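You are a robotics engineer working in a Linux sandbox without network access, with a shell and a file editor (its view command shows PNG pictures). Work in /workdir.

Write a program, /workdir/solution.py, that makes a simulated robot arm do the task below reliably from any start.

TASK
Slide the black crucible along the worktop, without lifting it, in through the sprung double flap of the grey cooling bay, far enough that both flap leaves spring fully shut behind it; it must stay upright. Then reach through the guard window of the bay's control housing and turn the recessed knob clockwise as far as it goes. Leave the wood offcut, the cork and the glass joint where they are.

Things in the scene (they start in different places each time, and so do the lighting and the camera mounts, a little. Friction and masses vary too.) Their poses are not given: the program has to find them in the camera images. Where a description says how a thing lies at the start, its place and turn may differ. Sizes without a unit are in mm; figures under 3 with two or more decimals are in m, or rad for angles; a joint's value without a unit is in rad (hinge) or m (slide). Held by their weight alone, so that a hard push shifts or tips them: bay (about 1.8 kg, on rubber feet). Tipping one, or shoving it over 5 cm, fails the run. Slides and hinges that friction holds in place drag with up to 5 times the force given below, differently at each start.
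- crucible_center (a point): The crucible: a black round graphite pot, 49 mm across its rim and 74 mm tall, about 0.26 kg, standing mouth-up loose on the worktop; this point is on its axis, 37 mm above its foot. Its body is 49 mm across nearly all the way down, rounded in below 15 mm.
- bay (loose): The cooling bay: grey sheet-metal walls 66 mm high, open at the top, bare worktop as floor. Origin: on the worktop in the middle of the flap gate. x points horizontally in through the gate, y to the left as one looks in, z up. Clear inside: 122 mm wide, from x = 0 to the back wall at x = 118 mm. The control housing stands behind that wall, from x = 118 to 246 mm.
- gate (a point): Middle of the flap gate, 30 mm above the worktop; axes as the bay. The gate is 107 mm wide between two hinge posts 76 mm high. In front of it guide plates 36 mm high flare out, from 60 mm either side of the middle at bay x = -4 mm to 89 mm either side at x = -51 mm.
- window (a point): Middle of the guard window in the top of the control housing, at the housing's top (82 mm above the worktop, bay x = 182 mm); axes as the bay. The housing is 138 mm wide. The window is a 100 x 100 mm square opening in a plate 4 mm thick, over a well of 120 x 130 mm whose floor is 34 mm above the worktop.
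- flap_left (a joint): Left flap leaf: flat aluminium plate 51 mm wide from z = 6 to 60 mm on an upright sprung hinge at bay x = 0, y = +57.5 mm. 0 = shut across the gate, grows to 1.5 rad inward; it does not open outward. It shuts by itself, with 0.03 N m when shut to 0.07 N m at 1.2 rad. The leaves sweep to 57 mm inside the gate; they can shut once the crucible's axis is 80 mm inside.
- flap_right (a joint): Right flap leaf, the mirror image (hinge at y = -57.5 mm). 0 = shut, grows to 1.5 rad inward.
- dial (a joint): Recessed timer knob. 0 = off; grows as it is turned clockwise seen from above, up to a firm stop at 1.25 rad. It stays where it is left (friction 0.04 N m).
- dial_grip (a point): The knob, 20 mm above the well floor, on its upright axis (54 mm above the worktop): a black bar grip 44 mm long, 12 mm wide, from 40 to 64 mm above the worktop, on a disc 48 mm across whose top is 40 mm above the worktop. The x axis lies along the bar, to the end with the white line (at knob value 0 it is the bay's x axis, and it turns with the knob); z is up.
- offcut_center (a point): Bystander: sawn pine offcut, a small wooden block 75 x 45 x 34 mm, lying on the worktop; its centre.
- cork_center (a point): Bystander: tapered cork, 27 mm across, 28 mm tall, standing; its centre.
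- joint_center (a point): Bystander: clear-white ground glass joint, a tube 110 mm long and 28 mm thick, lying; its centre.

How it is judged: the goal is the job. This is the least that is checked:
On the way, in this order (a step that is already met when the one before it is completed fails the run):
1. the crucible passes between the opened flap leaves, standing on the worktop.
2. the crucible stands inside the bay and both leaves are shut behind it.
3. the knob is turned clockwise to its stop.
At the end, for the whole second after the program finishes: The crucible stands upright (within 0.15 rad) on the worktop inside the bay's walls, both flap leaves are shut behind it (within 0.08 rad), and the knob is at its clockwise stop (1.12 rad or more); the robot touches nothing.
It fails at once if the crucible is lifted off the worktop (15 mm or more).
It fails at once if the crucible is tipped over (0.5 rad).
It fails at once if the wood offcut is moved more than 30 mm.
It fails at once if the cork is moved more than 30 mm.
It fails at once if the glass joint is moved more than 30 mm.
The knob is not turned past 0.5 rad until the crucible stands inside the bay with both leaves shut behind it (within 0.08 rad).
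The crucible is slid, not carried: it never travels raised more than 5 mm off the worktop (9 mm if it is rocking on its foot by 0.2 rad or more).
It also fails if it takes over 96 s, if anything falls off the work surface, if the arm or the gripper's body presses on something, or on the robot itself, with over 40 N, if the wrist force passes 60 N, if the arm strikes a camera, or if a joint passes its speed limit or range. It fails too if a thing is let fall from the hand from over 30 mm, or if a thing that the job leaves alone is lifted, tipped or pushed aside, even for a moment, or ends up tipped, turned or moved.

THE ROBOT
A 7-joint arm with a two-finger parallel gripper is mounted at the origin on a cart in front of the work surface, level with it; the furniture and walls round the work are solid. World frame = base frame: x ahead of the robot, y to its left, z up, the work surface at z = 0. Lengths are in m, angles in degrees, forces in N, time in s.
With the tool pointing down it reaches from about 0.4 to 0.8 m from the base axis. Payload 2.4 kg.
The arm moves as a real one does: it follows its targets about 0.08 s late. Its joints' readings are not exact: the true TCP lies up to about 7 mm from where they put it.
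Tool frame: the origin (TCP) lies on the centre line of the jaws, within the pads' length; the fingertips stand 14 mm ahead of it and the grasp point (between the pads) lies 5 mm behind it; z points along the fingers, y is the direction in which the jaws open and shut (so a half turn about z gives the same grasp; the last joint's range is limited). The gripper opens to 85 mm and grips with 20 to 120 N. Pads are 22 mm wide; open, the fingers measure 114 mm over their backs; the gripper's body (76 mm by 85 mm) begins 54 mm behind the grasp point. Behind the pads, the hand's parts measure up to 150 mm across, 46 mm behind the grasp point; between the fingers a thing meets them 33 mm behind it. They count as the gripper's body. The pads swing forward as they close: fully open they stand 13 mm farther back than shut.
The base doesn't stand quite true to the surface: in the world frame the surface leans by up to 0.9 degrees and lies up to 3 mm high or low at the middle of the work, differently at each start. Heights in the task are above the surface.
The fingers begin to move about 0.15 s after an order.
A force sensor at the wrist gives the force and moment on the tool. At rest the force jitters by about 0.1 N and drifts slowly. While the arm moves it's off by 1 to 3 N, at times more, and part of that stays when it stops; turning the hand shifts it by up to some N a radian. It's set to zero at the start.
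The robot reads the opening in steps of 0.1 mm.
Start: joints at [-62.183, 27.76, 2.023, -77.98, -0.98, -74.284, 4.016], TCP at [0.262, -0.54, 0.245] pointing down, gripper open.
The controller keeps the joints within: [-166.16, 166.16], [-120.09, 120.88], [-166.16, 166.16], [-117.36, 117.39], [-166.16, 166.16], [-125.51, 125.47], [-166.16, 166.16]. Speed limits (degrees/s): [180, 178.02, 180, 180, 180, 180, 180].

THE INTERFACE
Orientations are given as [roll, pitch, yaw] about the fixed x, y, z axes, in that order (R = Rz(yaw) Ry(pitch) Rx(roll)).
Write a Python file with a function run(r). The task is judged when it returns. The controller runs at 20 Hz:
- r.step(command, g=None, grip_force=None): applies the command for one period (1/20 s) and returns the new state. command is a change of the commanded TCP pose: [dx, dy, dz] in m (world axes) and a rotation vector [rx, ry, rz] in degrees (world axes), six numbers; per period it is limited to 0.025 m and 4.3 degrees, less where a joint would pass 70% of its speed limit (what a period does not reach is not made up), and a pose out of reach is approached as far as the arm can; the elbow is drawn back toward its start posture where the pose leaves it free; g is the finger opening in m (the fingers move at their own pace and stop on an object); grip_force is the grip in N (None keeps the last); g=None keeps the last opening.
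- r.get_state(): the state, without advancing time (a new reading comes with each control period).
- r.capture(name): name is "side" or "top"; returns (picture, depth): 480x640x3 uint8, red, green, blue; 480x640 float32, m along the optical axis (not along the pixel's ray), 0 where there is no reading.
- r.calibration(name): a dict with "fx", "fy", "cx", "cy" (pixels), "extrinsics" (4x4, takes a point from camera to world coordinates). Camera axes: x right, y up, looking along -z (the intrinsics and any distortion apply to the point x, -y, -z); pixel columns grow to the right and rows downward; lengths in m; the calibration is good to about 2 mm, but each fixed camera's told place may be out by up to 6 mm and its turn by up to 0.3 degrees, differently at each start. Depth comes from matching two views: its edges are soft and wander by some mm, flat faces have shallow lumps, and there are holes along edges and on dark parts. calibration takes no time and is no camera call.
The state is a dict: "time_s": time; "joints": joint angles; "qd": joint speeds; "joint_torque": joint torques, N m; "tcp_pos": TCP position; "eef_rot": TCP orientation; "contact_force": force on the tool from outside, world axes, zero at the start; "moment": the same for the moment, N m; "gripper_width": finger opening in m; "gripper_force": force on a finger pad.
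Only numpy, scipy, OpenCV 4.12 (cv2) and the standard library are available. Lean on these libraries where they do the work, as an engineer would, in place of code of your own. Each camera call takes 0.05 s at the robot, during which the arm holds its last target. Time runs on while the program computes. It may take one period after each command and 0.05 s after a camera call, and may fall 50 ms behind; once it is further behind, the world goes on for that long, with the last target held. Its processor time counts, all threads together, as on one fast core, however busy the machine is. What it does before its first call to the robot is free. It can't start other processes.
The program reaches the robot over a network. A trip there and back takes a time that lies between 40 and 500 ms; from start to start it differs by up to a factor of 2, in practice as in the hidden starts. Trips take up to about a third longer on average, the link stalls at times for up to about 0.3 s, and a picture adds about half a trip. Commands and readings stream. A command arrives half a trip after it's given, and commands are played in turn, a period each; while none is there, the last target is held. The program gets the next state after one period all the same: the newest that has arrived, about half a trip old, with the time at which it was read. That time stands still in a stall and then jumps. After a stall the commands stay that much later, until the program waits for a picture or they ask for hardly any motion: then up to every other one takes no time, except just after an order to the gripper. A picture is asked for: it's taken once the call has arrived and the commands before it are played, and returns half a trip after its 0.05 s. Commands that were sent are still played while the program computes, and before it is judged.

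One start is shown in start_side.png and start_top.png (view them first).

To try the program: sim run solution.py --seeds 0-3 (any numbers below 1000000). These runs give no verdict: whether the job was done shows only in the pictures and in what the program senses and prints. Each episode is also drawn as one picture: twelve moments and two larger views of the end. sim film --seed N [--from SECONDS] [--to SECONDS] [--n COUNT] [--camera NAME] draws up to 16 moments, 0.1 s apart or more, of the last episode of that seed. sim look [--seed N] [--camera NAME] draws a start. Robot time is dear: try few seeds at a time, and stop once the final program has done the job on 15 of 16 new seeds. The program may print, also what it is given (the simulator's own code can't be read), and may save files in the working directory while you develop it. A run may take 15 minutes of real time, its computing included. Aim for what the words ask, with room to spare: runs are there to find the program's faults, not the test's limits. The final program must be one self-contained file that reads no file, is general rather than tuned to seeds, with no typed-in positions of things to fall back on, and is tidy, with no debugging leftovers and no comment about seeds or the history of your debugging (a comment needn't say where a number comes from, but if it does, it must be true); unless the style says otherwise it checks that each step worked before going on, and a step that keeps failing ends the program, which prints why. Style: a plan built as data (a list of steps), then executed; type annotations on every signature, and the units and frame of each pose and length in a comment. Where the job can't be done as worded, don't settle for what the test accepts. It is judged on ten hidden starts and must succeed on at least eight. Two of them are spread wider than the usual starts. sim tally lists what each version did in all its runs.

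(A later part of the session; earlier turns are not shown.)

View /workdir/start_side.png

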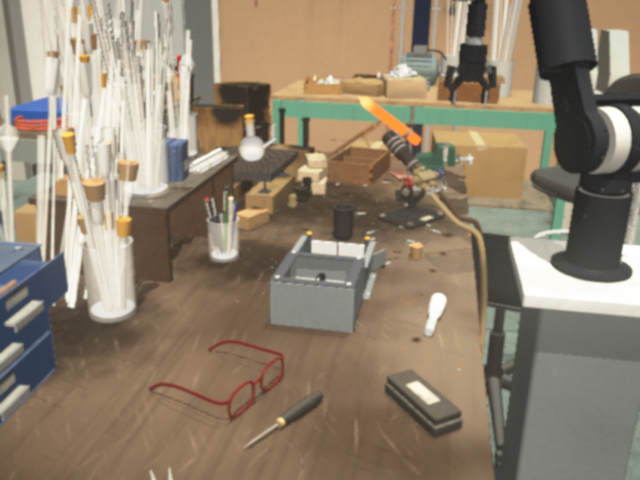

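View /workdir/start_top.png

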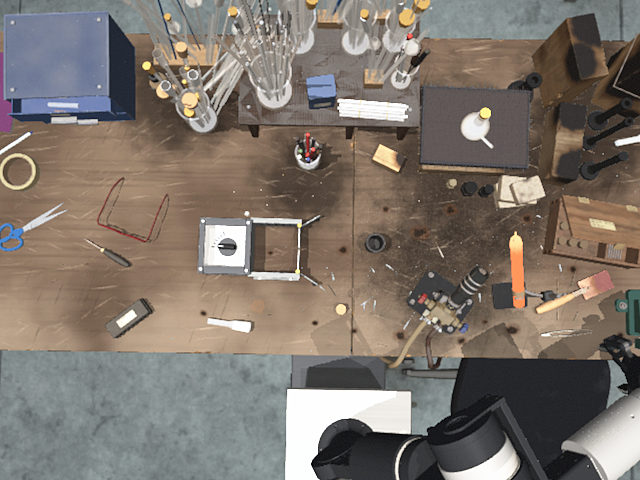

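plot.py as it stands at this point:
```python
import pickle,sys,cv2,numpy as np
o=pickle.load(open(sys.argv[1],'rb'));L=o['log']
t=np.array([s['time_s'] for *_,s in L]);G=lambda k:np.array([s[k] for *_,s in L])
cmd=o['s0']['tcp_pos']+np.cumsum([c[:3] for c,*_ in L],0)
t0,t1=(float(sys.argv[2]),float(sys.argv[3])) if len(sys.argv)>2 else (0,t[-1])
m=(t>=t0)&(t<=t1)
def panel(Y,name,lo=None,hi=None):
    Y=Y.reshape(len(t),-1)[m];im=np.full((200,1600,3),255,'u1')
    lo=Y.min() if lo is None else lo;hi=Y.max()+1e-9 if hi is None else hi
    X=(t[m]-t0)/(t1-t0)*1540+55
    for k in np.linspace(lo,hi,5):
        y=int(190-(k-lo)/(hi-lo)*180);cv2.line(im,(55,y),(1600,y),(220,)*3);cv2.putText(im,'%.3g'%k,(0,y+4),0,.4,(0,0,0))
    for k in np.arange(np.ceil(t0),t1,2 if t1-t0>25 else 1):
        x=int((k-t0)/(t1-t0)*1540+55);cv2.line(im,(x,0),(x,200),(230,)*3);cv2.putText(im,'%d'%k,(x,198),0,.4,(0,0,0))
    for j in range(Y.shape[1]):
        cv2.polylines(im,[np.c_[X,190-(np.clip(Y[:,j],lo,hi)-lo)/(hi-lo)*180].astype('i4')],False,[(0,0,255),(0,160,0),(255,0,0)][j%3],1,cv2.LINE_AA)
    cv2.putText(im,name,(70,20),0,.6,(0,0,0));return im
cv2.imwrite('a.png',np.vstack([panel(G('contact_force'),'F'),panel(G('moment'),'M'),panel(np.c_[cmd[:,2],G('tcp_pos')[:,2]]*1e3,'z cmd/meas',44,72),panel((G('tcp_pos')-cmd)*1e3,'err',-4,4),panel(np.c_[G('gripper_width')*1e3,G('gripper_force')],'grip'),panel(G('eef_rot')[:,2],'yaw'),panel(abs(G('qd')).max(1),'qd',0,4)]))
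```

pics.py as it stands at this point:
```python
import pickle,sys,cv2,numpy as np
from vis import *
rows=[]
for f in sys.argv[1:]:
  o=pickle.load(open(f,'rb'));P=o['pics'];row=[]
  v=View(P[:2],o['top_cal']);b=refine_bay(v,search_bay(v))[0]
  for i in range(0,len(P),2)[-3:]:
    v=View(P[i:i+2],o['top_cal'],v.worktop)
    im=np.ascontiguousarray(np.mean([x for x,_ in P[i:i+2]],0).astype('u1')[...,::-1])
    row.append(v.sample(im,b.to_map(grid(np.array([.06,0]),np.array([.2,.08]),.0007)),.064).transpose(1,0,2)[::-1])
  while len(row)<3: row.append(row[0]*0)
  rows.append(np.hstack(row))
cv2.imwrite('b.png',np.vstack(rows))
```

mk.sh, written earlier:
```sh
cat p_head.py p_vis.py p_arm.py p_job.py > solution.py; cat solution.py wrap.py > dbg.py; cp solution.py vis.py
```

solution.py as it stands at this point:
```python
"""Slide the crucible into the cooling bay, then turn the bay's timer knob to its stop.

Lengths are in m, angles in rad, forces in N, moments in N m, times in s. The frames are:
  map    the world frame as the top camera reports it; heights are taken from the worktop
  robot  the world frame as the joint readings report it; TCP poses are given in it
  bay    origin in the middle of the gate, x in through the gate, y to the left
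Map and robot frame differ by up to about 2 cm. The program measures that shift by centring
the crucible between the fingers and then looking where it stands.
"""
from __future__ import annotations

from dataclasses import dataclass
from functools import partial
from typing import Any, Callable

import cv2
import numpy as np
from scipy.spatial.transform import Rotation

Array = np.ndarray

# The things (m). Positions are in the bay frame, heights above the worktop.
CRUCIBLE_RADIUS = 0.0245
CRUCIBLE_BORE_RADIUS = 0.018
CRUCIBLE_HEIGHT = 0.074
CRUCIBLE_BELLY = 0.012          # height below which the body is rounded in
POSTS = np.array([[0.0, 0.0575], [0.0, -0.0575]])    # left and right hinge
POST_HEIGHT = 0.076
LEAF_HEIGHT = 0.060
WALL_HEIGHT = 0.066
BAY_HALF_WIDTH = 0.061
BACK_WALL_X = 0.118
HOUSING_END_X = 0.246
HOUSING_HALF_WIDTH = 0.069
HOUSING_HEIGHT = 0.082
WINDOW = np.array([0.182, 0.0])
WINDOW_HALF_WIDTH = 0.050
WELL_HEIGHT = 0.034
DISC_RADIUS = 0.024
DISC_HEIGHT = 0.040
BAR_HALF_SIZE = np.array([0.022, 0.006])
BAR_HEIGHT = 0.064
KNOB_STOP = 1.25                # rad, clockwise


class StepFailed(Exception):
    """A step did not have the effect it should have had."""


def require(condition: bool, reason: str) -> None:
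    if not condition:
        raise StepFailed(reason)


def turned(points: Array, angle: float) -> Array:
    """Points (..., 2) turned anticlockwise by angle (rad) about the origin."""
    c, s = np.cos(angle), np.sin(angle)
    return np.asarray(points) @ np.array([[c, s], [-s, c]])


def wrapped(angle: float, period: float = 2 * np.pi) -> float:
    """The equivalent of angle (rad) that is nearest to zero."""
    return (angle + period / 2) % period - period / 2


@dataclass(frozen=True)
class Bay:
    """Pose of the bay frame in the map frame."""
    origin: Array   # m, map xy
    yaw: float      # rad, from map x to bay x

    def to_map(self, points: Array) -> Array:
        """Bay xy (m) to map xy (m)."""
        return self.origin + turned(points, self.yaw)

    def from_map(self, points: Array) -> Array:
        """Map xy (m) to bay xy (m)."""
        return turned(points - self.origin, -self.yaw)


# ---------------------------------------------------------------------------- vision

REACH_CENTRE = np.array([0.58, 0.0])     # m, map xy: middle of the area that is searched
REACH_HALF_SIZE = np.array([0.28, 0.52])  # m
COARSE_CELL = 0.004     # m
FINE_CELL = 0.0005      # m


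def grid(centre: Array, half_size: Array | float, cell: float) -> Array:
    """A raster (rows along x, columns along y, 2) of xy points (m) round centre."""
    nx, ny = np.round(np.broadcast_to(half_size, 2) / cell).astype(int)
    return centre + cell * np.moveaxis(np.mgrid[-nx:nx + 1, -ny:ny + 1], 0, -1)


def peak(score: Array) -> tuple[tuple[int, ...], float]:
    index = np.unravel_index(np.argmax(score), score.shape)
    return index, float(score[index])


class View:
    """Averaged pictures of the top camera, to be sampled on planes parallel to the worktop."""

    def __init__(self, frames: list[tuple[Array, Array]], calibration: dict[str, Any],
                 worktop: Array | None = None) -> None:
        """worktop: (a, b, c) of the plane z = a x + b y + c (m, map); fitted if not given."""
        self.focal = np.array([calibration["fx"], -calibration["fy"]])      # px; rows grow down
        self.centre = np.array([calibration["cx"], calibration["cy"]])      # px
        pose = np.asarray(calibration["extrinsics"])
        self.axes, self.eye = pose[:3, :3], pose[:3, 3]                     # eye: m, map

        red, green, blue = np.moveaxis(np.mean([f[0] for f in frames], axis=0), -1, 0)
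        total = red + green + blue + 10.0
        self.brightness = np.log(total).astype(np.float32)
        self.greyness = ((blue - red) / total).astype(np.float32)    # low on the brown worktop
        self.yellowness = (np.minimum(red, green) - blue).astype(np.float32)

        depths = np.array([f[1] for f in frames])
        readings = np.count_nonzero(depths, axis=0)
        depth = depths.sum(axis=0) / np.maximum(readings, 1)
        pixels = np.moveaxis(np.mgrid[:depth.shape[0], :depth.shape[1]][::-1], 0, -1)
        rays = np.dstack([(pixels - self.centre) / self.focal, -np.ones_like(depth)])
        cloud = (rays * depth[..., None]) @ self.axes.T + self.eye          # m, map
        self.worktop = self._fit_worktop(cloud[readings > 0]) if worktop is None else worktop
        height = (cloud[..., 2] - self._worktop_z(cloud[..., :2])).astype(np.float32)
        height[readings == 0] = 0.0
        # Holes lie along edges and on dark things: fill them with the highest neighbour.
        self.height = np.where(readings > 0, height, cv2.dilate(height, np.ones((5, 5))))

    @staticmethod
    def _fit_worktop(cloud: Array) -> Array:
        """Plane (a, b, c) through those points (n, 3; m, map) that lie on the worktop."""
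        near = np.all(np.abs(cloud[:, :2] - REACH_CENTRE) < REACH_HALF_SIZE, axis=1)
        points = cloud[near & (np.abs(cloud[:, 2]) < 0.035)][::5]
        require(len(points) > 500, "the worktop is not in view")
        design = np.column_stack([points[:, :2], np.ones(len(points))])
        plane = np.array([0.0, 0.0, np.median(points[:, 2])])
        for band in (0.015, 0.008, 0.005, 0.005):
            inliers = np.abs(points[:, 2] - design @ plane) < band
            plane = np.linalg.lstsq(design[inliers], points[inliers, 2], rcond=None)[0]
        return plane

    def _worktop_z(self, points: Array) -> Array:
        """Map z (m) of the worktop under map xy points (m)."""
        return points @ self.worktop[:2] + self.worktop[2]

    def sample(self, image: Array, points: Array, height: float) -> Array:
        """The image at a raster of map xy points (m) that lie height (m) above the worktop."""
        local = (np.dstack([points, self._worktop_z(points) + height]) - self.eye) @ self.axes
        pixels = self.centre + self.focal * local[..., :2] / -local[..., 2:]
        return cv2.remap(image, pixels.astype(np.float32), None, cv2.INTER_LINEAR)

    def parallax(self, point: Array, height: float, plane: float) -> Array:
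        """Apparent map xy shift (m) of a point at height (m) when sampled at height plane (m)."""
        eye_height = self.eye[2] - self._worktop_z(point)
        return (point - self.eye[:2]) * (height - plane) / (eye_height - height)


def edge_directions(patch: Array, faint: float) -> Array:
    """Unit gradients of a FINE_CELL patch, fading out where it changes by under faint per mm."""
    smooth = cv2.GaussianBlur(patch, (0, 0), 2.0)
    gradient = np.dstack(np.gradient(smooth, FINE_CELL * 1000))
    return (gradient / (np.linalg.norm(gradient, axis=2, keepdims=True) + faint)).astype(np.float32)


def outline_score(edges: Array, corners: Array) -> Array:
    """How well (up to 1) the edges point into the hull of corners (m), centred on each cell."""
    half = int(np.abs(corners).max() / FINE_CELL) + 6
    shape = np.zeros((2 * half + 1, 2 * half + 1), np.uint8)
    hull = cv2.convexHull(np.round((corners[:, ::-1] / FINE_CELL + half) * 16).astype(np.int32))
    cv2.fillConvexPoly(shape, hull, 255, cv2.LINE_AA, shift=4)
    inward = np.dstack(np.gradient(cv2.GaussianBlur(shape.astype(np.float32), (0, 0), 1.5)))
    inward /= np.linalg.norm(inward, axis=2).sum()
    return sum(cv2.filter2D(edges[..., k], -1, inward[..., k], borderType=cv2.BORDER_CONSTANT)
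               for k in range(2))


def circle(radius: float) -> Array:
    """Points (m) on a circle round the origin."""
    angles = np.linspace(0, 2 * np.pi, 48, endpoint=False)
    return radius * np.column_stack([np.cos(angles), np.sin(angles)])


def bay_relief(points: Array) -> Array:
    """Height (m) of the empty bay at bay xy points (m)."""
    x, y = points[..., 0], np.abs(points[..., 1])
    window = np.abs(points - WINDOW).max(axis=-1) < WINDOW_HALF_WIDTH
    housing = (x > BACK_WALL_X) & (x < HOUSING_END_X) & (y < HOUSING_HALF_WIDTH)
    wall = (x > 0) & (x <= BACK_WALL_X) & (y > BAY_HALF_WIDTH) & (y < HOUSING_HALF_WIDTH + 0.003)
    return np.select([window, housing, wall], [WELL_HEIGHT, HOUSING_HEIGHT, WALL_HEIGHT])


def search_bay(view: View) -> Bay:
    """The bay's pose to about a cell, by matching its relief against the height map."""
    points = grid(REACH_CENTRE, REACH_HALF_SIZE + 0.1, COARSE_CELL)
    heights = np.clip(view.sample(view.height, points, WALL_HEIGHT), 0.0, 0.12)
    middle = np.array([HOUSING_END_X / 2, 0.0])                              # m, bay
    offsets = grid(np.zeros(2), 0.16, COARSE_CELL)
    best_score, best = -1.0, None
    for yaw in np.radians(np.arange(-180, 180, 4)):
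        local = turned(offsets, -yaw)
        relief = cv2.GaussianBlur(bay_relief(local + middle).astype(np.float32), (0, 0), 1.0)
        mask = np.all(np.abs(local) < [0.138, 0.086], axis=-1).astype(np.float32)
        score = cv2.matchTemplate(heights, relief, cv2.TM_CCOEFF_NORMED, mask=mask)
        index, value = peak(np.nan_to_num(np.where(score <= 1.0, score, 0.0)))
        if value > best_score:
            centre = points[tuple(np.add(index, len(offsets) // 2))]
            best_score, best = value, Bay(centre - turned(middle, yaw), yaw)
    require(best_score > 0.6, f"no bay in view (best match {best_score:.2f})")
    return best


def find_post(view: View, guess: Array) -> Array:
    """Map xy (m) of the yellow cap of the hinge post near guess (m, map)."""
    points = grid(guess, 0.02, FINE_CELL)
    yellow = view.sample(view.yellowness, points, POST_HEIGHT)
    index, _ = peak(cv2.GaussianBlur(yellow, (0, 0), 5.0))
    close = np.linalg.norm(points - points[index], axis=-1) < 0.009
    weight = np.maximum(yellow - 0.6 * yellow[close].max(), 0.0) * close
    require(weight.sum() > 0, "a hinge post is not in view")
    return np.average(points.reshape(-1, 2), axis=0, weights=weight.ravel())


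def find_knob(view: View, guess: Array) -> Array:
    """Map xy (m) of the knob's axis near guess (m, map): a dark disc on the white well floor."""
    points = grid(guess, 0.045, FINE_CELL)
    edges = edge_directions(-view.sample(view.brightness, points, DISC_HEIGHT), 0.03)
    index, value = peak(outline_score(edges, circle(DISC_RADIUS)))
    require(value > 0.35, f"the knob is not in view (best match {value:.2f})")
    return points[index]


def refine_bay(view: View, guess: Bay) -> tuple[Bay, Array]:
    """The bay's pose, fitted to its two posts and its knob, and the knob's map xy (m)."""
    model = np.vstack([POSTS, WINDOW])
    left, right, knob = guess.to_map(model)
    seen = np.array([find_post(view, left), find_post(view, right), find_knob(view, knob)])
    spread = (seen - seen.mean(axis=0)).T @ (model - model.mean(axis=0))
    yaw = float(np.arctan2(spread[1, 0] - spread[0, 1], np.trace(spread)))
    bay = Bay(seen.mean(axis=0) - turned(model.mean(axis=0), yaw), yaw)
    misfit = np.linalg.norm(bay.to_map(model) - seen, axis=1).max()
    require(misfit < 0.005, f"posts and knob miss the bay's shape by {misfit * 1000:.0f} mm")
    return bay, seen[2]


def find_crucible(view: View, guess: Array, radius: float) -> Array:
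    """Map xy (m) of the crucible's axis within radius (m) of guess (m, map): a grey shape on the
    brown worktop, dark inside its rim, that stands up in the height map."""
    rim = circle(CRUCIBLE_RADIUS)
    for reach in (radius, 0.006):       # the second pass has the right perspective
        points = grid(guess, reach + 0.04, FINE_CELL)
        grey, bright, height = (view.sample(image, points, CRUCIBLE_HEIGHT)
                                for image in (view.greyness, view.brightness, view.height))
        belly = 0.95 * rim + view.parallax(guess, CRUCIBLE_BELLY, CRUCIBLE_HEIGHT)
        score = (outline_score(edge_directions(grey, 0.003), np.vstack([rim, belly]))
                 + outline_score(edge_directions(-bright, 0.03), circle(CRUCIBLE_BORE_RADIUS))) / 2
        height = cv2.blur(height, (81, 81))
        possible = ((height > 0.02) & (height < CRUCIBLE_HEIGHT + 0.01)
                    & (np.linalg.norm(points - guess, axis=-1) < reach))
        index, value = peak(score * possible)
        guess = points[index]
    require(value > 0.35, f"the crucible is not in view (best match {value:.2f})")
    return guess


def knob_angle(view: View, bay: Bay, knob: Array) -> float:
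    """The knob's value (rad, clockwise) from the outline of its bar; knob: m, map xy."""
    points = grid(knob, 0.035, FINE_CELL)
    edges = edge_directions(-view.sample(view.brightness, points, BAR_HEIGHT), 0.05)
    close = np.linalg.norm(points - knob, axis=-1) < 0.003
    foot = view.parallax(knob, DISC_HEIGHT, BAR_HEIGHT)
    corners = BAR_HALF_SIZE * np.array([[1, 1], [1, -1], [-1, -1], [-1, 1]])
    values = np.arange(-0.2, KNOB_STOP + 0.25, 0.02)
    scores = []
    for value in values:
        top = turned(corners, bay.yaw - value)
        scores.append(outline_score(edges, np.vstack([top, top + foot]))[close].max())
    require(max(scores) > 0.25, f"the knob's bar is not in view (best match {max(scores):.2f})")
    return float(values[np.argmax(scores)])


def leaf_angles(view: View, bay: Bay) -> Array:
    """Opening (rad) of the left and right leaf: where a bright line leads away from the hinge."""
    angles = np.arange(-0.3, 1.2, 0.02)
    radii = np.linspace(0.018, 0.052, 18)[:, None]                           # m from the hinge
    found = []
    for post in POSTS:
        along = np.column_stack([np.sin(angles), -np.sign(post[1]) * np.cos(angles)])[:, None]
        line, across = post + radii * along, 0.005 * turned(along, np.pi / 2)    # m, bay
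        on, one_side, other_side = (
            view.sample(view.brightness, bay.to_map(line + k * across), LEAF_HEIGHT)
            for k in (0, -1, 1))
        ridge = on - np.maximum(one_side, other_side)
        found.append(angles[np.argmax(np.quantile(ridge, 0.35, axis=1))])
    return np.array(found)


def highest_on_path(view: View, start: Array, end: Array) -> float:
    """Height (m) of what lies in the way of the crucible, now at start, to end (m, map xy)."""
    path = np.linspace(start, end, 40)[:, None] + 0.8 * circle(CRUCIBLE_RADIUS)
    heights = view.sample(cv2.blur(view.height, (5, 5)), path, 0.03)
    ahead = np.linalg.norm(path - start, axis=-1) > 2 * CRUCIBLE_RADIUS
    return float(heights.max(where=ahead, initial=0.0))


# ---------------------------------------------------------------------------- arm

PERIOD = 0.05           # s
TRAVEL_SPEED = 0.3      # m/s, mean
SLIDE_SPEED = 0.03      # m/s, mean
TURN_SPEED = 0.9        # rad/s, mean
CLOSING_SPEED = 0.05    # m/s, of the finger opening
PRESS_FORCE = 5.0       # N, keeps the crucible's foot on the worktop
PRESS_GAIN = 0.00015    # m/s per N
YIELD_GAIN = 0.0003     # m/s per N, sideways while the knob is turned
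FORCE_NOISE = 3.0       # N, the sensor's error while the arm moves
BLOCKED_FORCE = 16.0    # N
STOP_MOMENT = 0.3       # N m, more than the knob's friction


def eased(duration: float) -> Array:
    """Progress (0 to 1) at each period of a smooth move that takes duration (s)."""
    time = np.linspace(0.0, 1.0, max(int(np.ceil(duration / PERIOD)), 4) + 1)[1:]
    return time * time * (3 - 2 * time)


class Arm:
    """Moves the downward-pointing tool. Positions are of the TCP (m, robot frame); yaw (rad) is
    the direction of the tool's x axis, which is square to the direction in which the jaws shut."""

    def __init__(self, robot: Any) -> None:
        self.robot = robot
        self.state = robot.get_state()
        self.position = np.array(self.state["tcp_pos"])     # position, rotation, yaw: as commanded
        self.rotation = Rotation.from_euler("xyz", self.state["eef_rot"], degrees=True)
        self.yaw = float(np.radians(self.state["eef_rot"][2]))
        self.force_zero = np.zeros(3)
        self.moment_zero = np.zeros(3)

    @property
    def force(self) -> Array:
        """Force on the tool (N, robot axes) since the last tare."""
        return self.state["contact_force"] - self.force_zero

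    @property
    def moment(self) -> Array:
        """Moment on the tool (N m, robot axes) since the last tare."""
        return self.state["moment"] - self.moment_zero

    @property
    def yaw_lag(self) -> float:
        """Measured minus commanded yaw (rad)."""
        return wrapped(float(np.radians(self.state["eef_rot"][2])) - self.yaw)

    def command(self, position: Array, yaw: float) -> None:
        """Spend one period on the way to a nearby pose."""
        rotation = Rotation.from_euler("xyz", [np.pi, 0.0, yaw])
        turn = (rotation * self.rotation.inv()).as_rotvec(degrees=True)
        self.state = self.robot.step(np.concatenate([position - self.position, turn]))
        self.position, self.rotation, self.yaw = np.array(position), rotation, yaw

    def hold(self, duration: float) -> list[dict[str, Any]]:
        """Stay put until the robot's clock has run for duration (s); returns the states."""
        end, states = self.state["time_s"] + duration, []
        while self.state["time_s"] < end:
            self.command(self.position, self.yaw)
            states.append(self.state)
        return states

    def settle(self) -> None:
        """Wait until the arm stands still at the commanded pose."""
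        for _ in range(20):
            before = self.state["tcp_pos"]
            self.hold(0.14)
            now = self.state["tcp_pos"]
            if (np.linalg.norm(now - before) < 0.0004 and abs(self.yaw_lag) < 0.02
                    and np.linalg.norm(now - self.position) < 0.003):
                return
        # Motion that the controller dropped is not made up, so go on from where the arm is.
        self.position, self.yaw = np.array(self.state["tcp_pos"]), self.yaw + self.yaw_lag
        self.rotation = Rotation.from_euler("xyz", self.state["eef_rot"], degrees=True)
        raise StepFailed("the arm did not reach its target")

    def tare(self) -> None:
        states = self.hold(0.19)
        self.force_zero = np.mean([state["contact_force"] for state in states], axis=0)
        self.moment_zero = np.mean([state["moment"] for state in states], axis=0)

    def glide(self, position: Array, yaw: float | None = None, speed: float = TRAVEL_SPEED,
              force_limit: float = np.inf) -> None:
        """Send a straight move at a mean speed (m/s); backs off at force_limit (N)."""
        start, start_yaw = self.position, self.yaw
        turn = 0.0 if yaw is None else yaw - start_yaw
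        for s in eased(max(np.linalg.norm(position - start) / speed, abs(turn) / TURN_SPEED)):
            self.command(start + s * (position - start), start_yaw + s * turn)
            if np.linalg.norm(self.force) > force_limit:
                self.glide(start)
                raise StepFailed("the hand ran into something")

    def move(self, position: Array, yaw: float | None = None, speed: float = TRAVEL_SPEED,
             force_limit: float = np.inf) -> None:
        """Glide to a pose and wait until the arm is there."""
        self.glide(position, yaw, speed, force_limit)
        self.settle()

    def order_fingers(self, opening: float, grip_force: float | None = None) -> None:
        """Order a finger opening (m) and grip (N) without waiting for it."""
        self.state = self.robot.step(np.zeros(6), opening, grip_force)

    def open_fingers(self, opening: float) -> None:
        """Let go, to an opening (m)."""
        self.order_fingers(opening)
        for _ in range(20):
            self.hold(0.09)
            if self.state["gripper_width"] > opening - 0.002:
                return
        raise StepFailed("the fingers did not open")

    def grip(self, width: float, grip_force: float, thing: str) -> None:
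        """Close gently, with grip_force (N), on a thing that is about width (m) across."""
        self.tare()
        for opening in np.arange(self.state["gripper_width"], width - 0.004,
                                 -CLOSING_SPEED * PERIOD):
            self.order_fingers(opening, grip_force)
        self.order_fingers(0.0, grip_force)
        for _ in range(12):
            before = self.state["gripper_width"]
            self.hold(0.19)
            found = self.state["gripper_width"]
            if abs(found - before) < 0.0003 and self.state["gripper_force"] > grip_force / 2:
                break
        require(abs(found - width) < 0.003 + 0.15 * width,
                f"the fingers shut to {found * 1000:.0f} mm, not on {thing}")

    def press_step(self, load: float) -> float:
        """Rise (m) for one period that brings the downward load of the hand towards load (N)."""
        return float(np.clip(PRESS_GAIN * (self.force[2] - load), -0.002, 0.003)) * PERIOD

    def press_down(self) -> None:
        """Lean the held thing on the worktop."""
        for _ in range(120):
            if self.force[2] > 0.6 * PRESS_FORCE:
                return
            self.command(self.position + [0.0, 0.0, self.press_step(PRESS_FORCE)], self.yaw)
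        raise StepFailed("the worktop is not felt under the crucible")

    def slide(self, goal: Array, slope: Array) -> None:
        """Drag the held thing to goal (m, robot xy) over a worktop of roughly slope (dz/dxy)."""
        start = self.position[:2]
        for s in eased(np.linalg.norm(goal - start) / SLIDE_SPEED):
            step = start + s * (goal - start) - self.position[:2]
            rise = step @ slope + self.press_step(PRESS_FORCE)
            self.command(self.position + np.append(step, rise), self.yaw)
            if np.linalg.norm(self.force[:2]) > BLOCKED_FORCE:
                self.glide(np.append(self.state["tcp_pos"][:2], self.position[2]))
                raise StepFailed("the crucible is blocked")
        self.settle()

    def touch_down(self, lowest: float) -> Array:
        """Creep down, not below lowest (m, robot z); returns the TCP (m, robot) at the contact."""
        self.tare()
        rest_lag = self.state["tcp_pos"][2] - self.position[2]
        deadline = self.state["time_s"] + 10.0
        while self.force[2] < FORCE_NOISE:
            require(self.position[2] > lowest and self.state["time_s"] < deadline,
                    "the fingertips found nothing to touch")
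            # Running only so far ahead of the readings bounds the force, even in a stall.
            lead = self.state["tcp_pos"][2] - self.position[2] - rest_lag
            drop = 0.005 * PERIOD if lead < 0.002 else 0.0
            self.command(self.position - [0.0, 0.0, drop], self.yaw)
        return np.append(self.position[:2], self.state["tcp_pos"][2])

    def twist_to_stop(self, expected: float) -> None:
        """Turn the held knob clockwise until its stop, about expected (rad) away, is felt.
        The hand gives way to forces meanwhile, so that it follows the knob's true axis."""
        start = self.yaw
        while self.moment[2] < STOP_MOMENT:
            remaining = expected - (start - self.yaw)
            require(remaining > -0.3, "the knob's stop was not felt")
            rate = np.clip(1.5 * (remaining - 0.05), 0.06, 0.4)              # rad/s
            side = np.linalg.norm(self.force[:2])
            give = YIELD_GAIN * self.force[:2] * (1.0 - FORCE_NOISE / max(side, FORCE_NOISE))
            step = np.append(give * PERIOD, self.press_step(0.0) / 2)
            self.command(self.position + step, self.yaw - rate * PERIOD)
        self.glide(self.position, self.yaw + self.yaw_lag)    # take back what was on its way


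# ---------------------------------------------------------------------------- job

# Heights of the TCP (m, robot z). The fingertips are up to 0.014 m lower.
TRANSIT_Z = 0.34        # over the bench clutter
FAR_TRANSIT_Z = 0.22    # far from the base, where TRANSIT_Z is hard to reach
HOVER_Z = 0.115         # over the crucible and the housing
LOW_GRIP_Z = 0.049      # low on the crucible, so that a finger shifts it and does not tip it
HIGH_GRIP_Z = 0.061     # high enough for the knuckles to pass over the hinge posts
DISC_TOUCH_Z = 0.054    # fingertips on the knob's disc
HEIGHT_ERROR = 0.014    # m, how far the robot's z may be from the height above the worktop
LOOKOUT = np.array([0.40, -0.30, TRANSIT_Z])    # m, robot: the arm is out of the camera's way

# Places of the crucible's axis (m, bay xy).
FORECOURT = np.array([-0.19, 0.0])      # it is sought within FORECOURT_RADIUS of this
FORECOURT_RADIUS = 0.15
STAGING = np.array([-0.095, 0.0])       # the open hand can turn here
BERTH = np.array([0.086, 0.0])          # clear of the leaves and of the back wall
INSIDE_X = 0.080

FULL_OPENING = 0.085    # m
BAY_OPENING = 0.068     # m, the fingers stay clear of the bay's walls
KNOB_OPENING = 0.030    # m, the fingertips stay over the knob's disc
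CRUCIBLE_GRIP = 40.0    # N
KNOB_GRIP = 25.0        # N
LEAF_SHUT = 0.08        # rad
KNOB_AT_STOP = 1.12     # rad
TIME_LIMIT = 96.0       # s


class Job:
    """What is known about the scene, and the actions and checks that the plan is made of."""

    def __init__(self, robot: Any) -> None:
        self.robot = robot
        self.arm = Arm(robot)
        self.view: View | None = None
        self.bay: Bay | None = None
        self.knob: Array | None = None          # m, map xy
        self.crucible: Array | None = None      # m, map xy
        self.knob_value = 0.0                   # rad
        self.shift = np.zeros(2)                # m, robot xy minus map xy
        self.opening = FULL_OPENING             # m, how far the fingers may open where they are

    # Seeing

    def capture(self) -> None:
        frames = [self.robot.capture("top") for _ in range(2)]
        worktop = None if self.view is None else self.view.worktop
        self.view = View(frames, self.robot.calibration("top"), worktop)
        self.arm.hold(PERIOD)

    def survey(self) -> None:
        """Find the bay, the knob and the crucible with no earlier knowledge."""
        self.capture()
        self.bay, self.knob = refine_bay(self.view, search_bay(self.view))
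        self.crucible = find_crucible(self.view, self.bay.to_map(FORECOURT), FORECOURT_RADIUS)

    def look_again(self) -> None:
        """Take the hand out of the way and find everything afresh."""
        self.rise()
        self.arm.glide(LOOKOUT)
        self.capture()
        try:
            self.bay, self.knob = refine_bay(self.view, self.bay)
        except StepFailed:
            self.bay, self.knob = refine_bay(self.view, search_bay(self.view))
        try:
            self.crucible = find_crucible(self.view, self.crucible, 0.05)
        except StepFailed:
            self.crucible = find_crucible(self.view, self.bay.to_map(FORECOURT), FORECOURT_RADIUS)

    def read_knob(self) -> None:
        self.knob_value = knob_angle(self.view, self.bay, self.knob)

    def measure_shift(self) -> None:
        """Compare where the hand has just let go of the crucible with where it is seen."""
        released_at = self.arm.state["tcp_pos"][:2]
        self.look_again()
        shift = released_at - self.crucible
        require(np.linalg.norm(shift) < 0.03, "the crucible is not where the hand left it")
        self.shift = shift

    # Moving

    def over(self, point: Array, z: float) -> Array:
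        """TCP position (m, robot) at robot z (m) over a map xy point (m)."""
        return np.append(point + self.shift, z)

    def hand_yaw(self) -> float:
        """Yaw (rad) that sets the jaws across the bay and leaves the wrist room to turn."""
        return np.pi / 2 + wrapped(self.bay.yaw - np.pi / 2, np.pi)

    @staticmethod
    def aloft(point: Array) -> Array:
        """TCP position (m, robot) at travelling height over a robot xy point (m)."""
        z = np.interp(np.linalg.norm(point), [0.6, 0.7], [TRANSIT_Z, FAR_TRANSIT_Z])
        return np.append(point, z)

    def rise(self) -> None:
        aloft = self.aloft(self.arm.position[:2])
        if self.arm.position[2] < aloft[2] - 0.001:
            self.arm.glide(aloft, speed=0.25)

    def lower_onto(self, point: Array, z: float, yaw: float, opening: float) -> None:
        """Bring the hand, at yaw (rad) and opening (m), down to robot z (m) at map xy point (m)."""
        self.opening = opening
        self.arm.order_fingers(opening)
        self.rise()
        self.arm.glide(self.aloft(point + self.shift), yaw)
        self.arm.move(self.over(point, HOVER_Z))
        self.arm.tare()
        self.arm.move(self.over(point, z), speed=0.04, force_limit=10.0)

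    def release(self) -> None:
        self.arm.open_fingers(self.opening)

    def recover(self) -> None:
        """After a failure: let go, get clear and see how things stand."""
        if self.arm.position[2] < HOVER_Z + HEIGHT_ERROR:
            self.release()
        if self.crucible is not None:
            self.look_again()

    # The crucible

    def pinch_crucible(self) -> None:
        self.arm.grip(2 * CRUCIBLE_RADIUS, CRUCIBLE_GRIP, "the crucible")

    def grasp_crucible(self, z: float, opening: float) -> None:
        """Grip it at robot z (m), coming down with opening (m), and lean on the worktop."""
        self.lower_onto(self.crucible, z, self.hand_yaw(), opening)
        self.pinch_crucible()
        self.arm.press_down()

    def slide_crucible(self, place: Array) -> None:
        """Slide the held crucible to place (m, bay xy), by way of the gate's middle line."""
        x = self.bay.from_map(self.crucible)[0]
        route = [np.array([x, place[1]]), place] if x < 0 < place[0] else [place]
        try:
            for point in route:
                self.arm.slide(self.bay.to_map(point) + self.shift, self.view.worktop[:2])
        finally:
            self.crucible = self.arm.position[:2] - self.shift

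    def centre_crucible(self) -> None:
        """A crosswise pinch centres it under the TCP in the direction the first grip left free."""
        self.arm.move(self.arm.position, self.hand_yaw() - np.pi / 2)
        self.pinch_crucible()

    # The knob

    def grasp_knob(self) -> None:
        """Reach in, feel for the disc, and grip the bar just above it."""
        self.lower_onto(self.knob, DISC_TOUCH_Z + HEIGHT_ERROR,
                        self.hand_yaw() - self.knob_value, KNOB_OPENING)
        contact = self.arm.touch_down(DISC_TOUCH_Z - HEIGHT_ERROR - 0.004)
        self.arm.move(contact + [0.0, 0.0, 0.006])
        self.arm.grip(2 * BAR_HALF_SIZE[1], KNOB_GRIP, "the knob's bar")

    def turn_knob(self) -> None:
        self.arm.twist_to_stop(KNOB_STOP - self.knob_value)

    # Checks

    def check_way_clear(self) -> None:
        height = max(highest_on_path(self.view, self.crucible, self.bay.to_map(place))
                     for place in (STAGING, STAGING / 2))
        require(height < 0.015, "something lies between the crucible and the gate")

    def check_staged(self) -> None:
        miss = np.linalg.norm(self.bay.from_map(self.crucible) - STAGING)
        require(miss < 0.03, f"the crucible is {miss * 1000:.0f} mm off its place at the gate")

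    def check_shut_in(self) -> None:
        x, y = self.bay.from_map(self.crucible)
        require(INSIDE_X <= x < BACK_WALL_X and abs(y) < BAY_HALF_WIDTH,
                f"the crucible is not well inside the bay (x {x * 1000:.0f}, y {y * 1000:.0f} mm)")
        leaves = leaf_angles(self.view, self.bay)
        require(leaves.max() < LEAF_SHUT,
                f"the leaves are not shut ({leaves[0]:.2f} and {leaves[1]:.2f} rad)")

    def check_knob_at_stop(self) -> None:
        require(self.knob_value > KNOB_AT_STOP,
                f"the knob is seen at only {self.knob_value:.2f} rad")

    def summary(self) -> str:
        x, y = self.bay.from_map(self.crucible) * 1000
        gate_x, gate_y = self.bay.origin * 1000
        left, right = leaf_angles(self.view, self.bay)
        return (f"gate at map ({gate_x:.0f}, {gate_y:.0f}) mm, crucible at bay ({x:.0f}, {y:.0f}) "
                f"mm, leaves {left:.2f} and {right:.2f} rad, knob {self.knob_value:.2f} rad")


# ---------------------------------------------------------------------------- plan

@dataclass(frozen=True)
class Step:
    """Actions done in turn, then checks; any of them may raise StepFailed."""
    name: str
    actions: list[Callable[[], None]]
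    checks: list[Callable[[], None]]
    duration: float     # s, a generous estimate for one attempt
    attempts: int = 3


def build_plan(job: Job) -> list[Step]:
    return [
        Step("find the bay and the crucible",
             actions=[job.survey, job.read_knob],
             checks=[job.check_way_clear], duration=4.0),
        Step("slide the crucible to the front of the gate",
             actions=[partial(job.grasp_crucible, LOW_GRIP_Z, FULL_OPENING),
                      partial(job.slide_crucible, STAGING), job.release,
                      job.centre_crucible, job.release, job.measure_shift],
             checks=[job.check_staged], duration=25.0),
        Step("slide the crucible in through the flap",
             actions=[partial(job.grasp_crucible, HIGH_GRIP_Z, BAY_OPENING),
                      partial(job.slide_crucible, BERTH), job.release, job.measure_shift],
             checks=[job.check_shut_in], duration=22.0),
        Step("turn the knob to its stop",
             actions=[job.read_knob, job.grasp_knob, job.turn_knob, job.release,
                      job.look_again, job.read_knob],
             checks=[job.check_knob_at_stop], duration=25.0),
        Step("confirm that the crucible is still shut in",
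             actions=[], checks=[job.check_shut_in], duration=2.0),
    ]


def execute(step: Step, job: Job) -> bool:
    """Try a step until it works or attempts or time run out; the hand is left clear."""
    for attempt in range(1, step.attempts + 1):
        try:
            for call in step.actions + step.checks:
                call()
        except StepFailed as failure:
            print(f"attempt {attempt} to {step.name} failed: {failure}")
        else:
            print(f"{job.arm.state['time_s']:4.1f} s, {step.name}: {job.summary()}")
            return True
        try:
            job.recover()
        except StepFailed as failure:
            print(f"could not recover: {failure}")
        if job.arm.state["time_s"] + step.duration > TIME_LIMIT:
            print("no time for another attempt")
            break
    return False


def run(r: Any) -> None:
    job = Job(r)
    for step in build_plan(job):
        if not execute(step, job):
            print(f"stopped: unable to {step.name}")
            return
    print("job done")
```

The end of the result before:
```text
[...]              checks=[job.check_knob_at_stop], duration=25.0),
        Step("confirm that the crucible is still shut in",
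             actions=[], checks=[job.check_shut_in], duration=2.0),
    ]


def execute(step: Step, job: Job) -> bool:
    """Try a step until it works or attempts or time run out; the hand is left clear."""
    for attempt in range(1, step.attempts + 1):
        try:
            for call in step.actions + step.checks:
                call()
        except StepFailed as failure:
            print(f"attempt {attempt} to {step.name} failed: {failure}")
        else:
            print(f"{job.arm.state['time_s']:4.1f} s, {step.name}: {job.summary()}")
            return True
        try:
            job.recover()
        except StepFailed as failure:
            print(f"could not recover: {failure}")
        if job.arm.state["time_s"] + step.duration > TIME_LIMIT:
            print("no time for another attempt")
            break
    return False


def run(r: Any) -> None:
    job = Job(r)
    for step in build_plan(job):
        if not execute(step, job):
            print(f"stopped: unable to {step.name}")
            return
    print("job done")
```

```bash
cd /workdir; sed -i 's/^FAR_TRANSIT_Z = 0.22 /FAR_TRANSIT_Z = 0.15 /; s/\[0.6, 0.7\], \[TRANSIT_Z/[0.6, 0.76], [TRANSIT_Z/' p_job.py; sh mk.sh
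cat solution.py - wrap.py > fault.py <<'E'

_sl=Job.slide_crucible; _n=[0]
def _short(self,place):
    if place[0]>0 and not _n[0]:
        _n[0]=1; place=np.array([0.045,0.0])
    _sl(self,place)
Job.slide_crucible=_short
_sv=Job.survey
def _s(self):
    _sv(self); self.shift=np.array([0.008,-0.005])
Job.survey=_s
_ck=Job.check_shut_in
def _c(self):
    print(self.summary(), self.shift); _ck(self)
Job.check_shut_in=_c
E
sim run fault.py --seeds 20; f=$(ls -t data/r*.pkl|head -1); python3 plot.py $f
```

View /workdir/a.png

```text
seed 20: ran (66.08 s, 1.2 s of it while the program computed)
  peaks (forces smoothed over 0.04 s; joint_speed as a share of its limit): {'wrist_N': 44.17, 'joint_speed': 0.36}
  printed:
     0.7 s, find the bay and the crucible: gate at map (570, 90) mm, crucible at bay (-171, -35) mm, leaves -0.02 and -0.04 rad, knob 0.22 rad
    22.8 s, slide the crucible to the front of the gate: gate at map (570, 90) mm, crucible at bay (-114, -12) mm, leaves -0.02 and 0.00 rad, knob 0.22 rad
    attempt 1 to slide the crucible in through the flap failed: the crucible is not where the hand left it
    attempt 2 to slide the crucible in through the flap failed: the arm did not reach its target
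    attempt 3 to slide the crucible in through the flap failed: the arm did not reach its target
    stopped: unable to slide the crucible in through the flap
    /workdir/data/r1799215765.55.pkl
seed 20 drawn, picture: /workdir/pics/film_13_20.png
1 run
```

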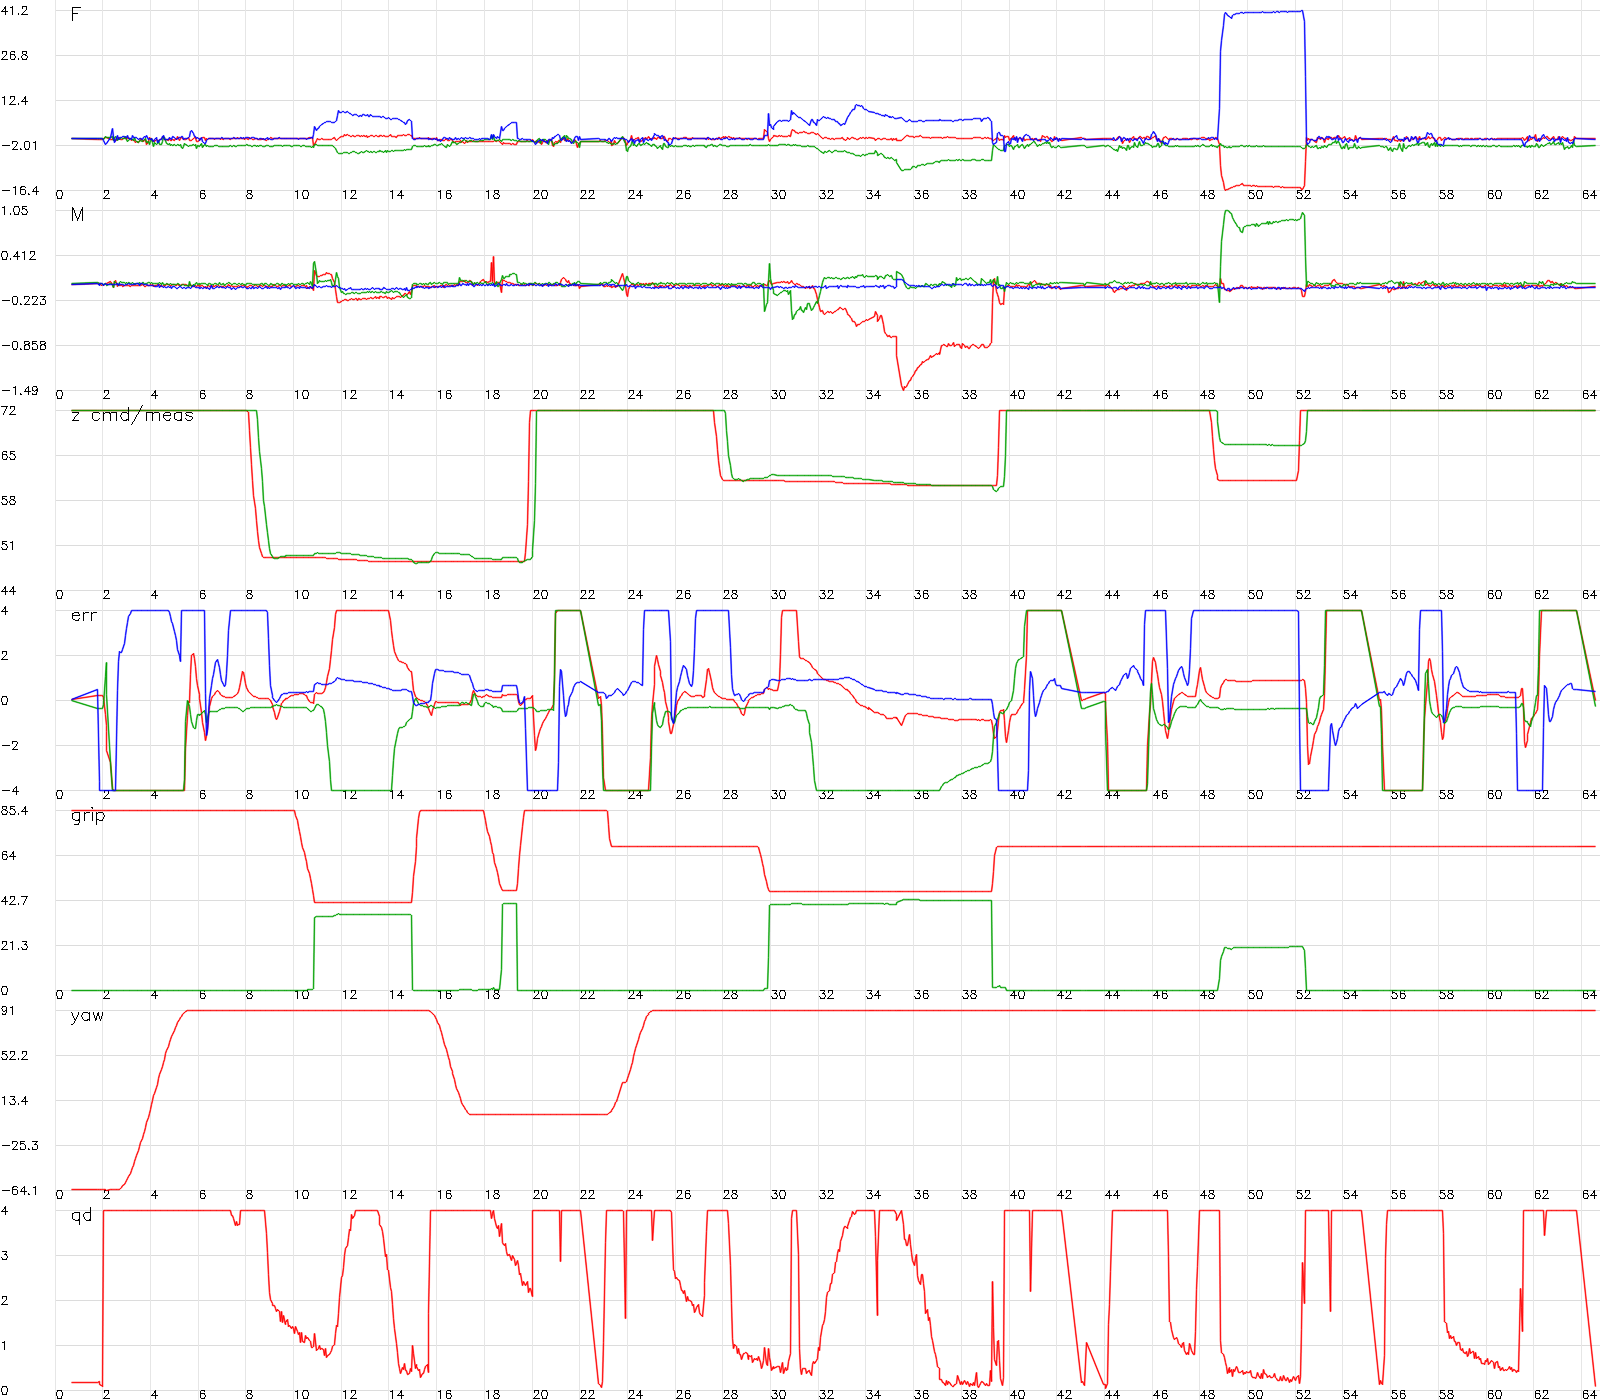

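```bash
cd /workdir; python3 pics.py data/r1799215765.55.pkl; python3 - <<'E'
import pickle,cv2,numpy as np
from vis import *
o=pickle.load(open('data/r1799215765.55.pkl','rb'));P=o['pics'];print(len(P))
cv2.imwrite('b.png',np.hstack([cv2.resize(P[i][0][170:300,200:400,::-1],None,fx=3,fy=3,interpolation=cv2.INTER_CUBIC) for i in (4,6,8)]))
v=View(P[:2],o['top_cal']);b=refine_bay(v,search_bay(v))[0]
for i in (4,6,8):
    v=View(P[i:i+2],o['top_cal'],v.worktop);print(b.from_map(find_crucible(v,b.to_map([0,0]),.1)),leaf_angles(v,b))
E
```

View /workdir/b.png

```text
12
[ 0.02574914 -0.02130685] [-0.02 -0.04]
[ 0.02574321 -0.02180681] [-0.02 -0.02]
[ 0.02524918 -0.02130092] [-0.02 -0.04]
```

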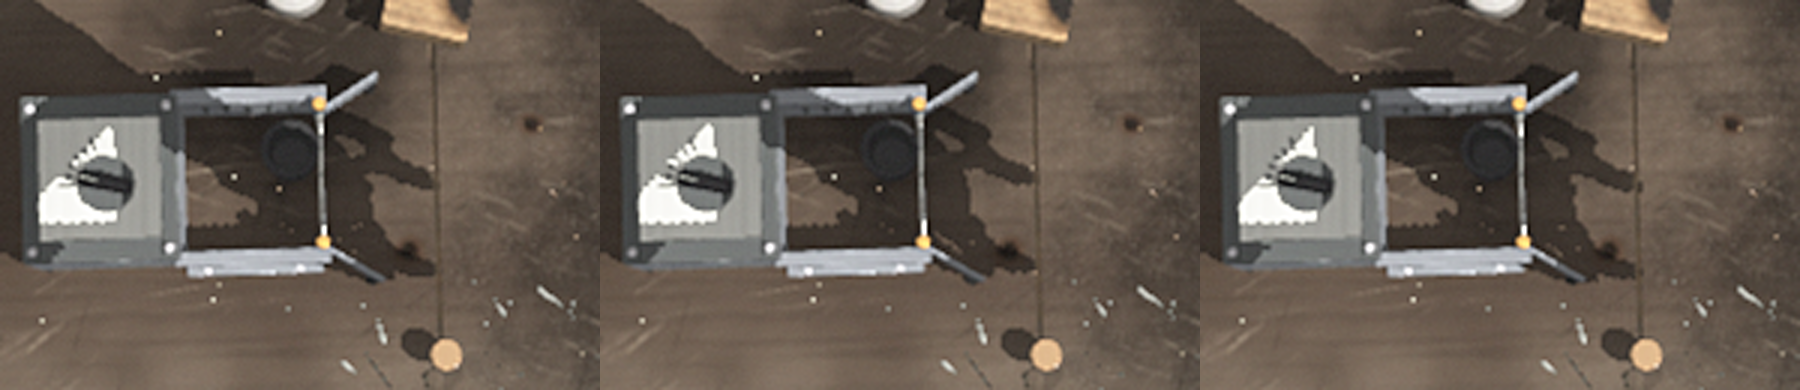

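```bash
cd /workdir; python3 - <<'E'
def sub(f,*pairs):
    s=open(f).read()
    for a,b in pairs:
        assert s.count(a)==1,(f,a); s=s.replace(a,b)
    open(f,'w').write(s)
s=open('p_arm.py').read();i=s.index('    def settle');j=s.index('    def tare');k=s.index('    def glide');l=s.index('    def order_fingers')
s=s[:i]+s[j:k]+'''    def require_free(self, force_limit: float) -> None:
        require(np.linalg.norm(self.force) < force_limit, "the hand ran into something")

    def glide(self, position: Array, yaw: float | None = None, speed: float = TRAVEL_SPEED,
              force_limit: float = np.inf) -> None:
        """Send a straight move at a mean speed (m/s); fails at force_limit (N)."""
        start, start_yaw = self.position, self.yaw
        turn = 0.0 if yaw is None else yaw - start_yaw
        for s in eased(max(np.linalg.norm(position - start) / speed, abs(turn) / TURN_SPEED)):
            self.command(start + s * (position - start), start_yaw + s * turn)
            self.require_free(force_limit)

    def settle(self, tolerance: float = 0.003, force_limit: float = np.inf) -> None:
        """Wait until the arm stands within tolerance (m) of its target; fails at force_limit (N)."""
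        for _ in range(20):
            before = self.state["tcp_pos"]
            self.hold(0.14)
            self.require_free(force_limit)
            now = self.state["tcp_pos"]
            if (np.linalg.norm(now - before) < 0.0004 and abs(self.yaw_lag) < 0.02
                    and np.linalg.norm(now - self.position) < tolerance):
                return
        raise StepFailed("the arm did not reach its target")

    def move(self, position: Array, yaw: float | None = None) -> None:
        """Glide to a pose and wait until the arm is there."""
        self.glide(position, yaw)
        self.settle()

    def arrive(self, position: Array, yaw: float) -> None:
        """A move in free space that makes up for motion the controller has dropped so far."""
        try:
            self.move(position, yaw)
        except StepFailed:
            self.position, self.yaw = np.array(self.state["tcp_pos"]), self.yaw + self.yaw_lag
            self.rotation = Rotation.from_euler("xyz", self.state["eef_rot"], degrees=True)
            self.move(position, yaw)

    def descend(self, z: float) -> None:
        """Go slowly straight down to robot z (m), and back up if anything is in the way."""
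        start = self.position
        self.tare()
        try:
            self.glide(np.append(start[:2], z), speed=0.04, force_limit=BUMP_FORCE)
            self.settle(force_limit=BUMP_FORCE)
        except StepFailed:
            self.glide(start)
            raise

'''+s[l:]
open('p_arm.py','w').write(s)
sub('p_arm.py',("BLOCKED_FORCE = 16.0    # N\n","BUMP_FORCE = 10.0       # N, on the empty hand\nBLOCKED_FORCE = 16.0    # N, on the sliding crucible\n"),
("""                raise StepFailed("the crucible is blocked")
        self.settle()""","""                raise StepFailed("the crucible is blocked")
        self.settle(tolerance=0.005)"""),
('"""Wait until the arm stands within tolerance (m) of its target; fails at force_limit (N)."""','"""Wait until the arm rests within tolerance (m) of its goal; fails at force_limit (N)."""'))
sub('p_job.py',("""        self.arm.move(self.over(point, HOVER_Z))
        self.arm.tare()
        self.arm.move(self.over(point, z), speed=0.04, force_limit=10.0)
""","""        self.arm.arrive(self.over(point, HOVER_Z), yaw)
        self.arm.descend(z)
"""),
("""        self.lower_onto(self.crucible, z, self.hand_yaw(), opening)
""","""        x, y = self.bay.from_map(self.crucible)
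        half_hand = opening / 2 + FINGER_THICKNESS
        require(x < -CRUCIBLE_RADIUS or abs(y) + half_hand < BAY_HALF_WIDTH - 0.004,
                "the fingers do not fit between the crucible and the bay's wall")
        self.lower_onto(self.crucible, z, self.hand_yaw(), opening)
"""),
("FULL_OPENING = 0.085 ","FINGER_THICKNESS = 0.0145   # m\nFULL_OPENING = 0.085 "))
E
sh mk.sh; awk 'length>100' solution.py
cat solution.py - wrap.py > fault.py <<'E'

_sl=Job.slide_crucible; _n=[0]
def _short(self,place):
    if place[0]>0 and not _n[0]:
        _n[0]=1; place=np.array([0.073,0.0])
    _sl(self,place)
Job.slide_crucible=_short
E
sim run fault.py --seeds 109
```

```text
seed 109: ran (77.88 s, 1.77 s of it while the program computed)
  peaks (forces smoothed over 0.04 s; joint_speed as a share of its limit): {'wrist_N': 12.35, 'joint_speed': 0.35}
  printed:
     0.7 s, find the bay and the crucible: gate at map (481, 114) mm, crucible at bay (-154, -24) mm, leaves 0.00 and 0.00 rad, knob 0.14 rad
    22.0 s, slide the crucible to the front of the gate: gate at map (481, 114) mm, crucible at bay (-108, 2) mm, leaves 0.02 and 0.00 rad, knob 0.14 rad
    attempt 1 to slide the crucible in through the flap failed: the crucible is not well inside the bay (x 71, y -3 mm)
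    53.7 s, slide the crucible in through the flap: gate at map (481, 114) mm, crucible at bay (85, -1) mm, leaves 0.02 and 0.00 rad, knob 0.14 rad
    76.1 s, turn the knob to its stop: gate at map (481, 114) mm, crucible at bay (85, -1) mm, leaves 0.02 and 0.00 rad, knob 1.22 rad
    76.1 s, confirm that the crucible is still shut in: gate at map (481, 114) mm, crucible at bay (85, -1) mm, leaves 0.02 and 0.00 rad, knob 1.22 rad
    job done
    /workdir/data/r1799215952.71.pkl
seed 109 drawn, picture: /workdir/pics/film_14_109.png
1 run
```

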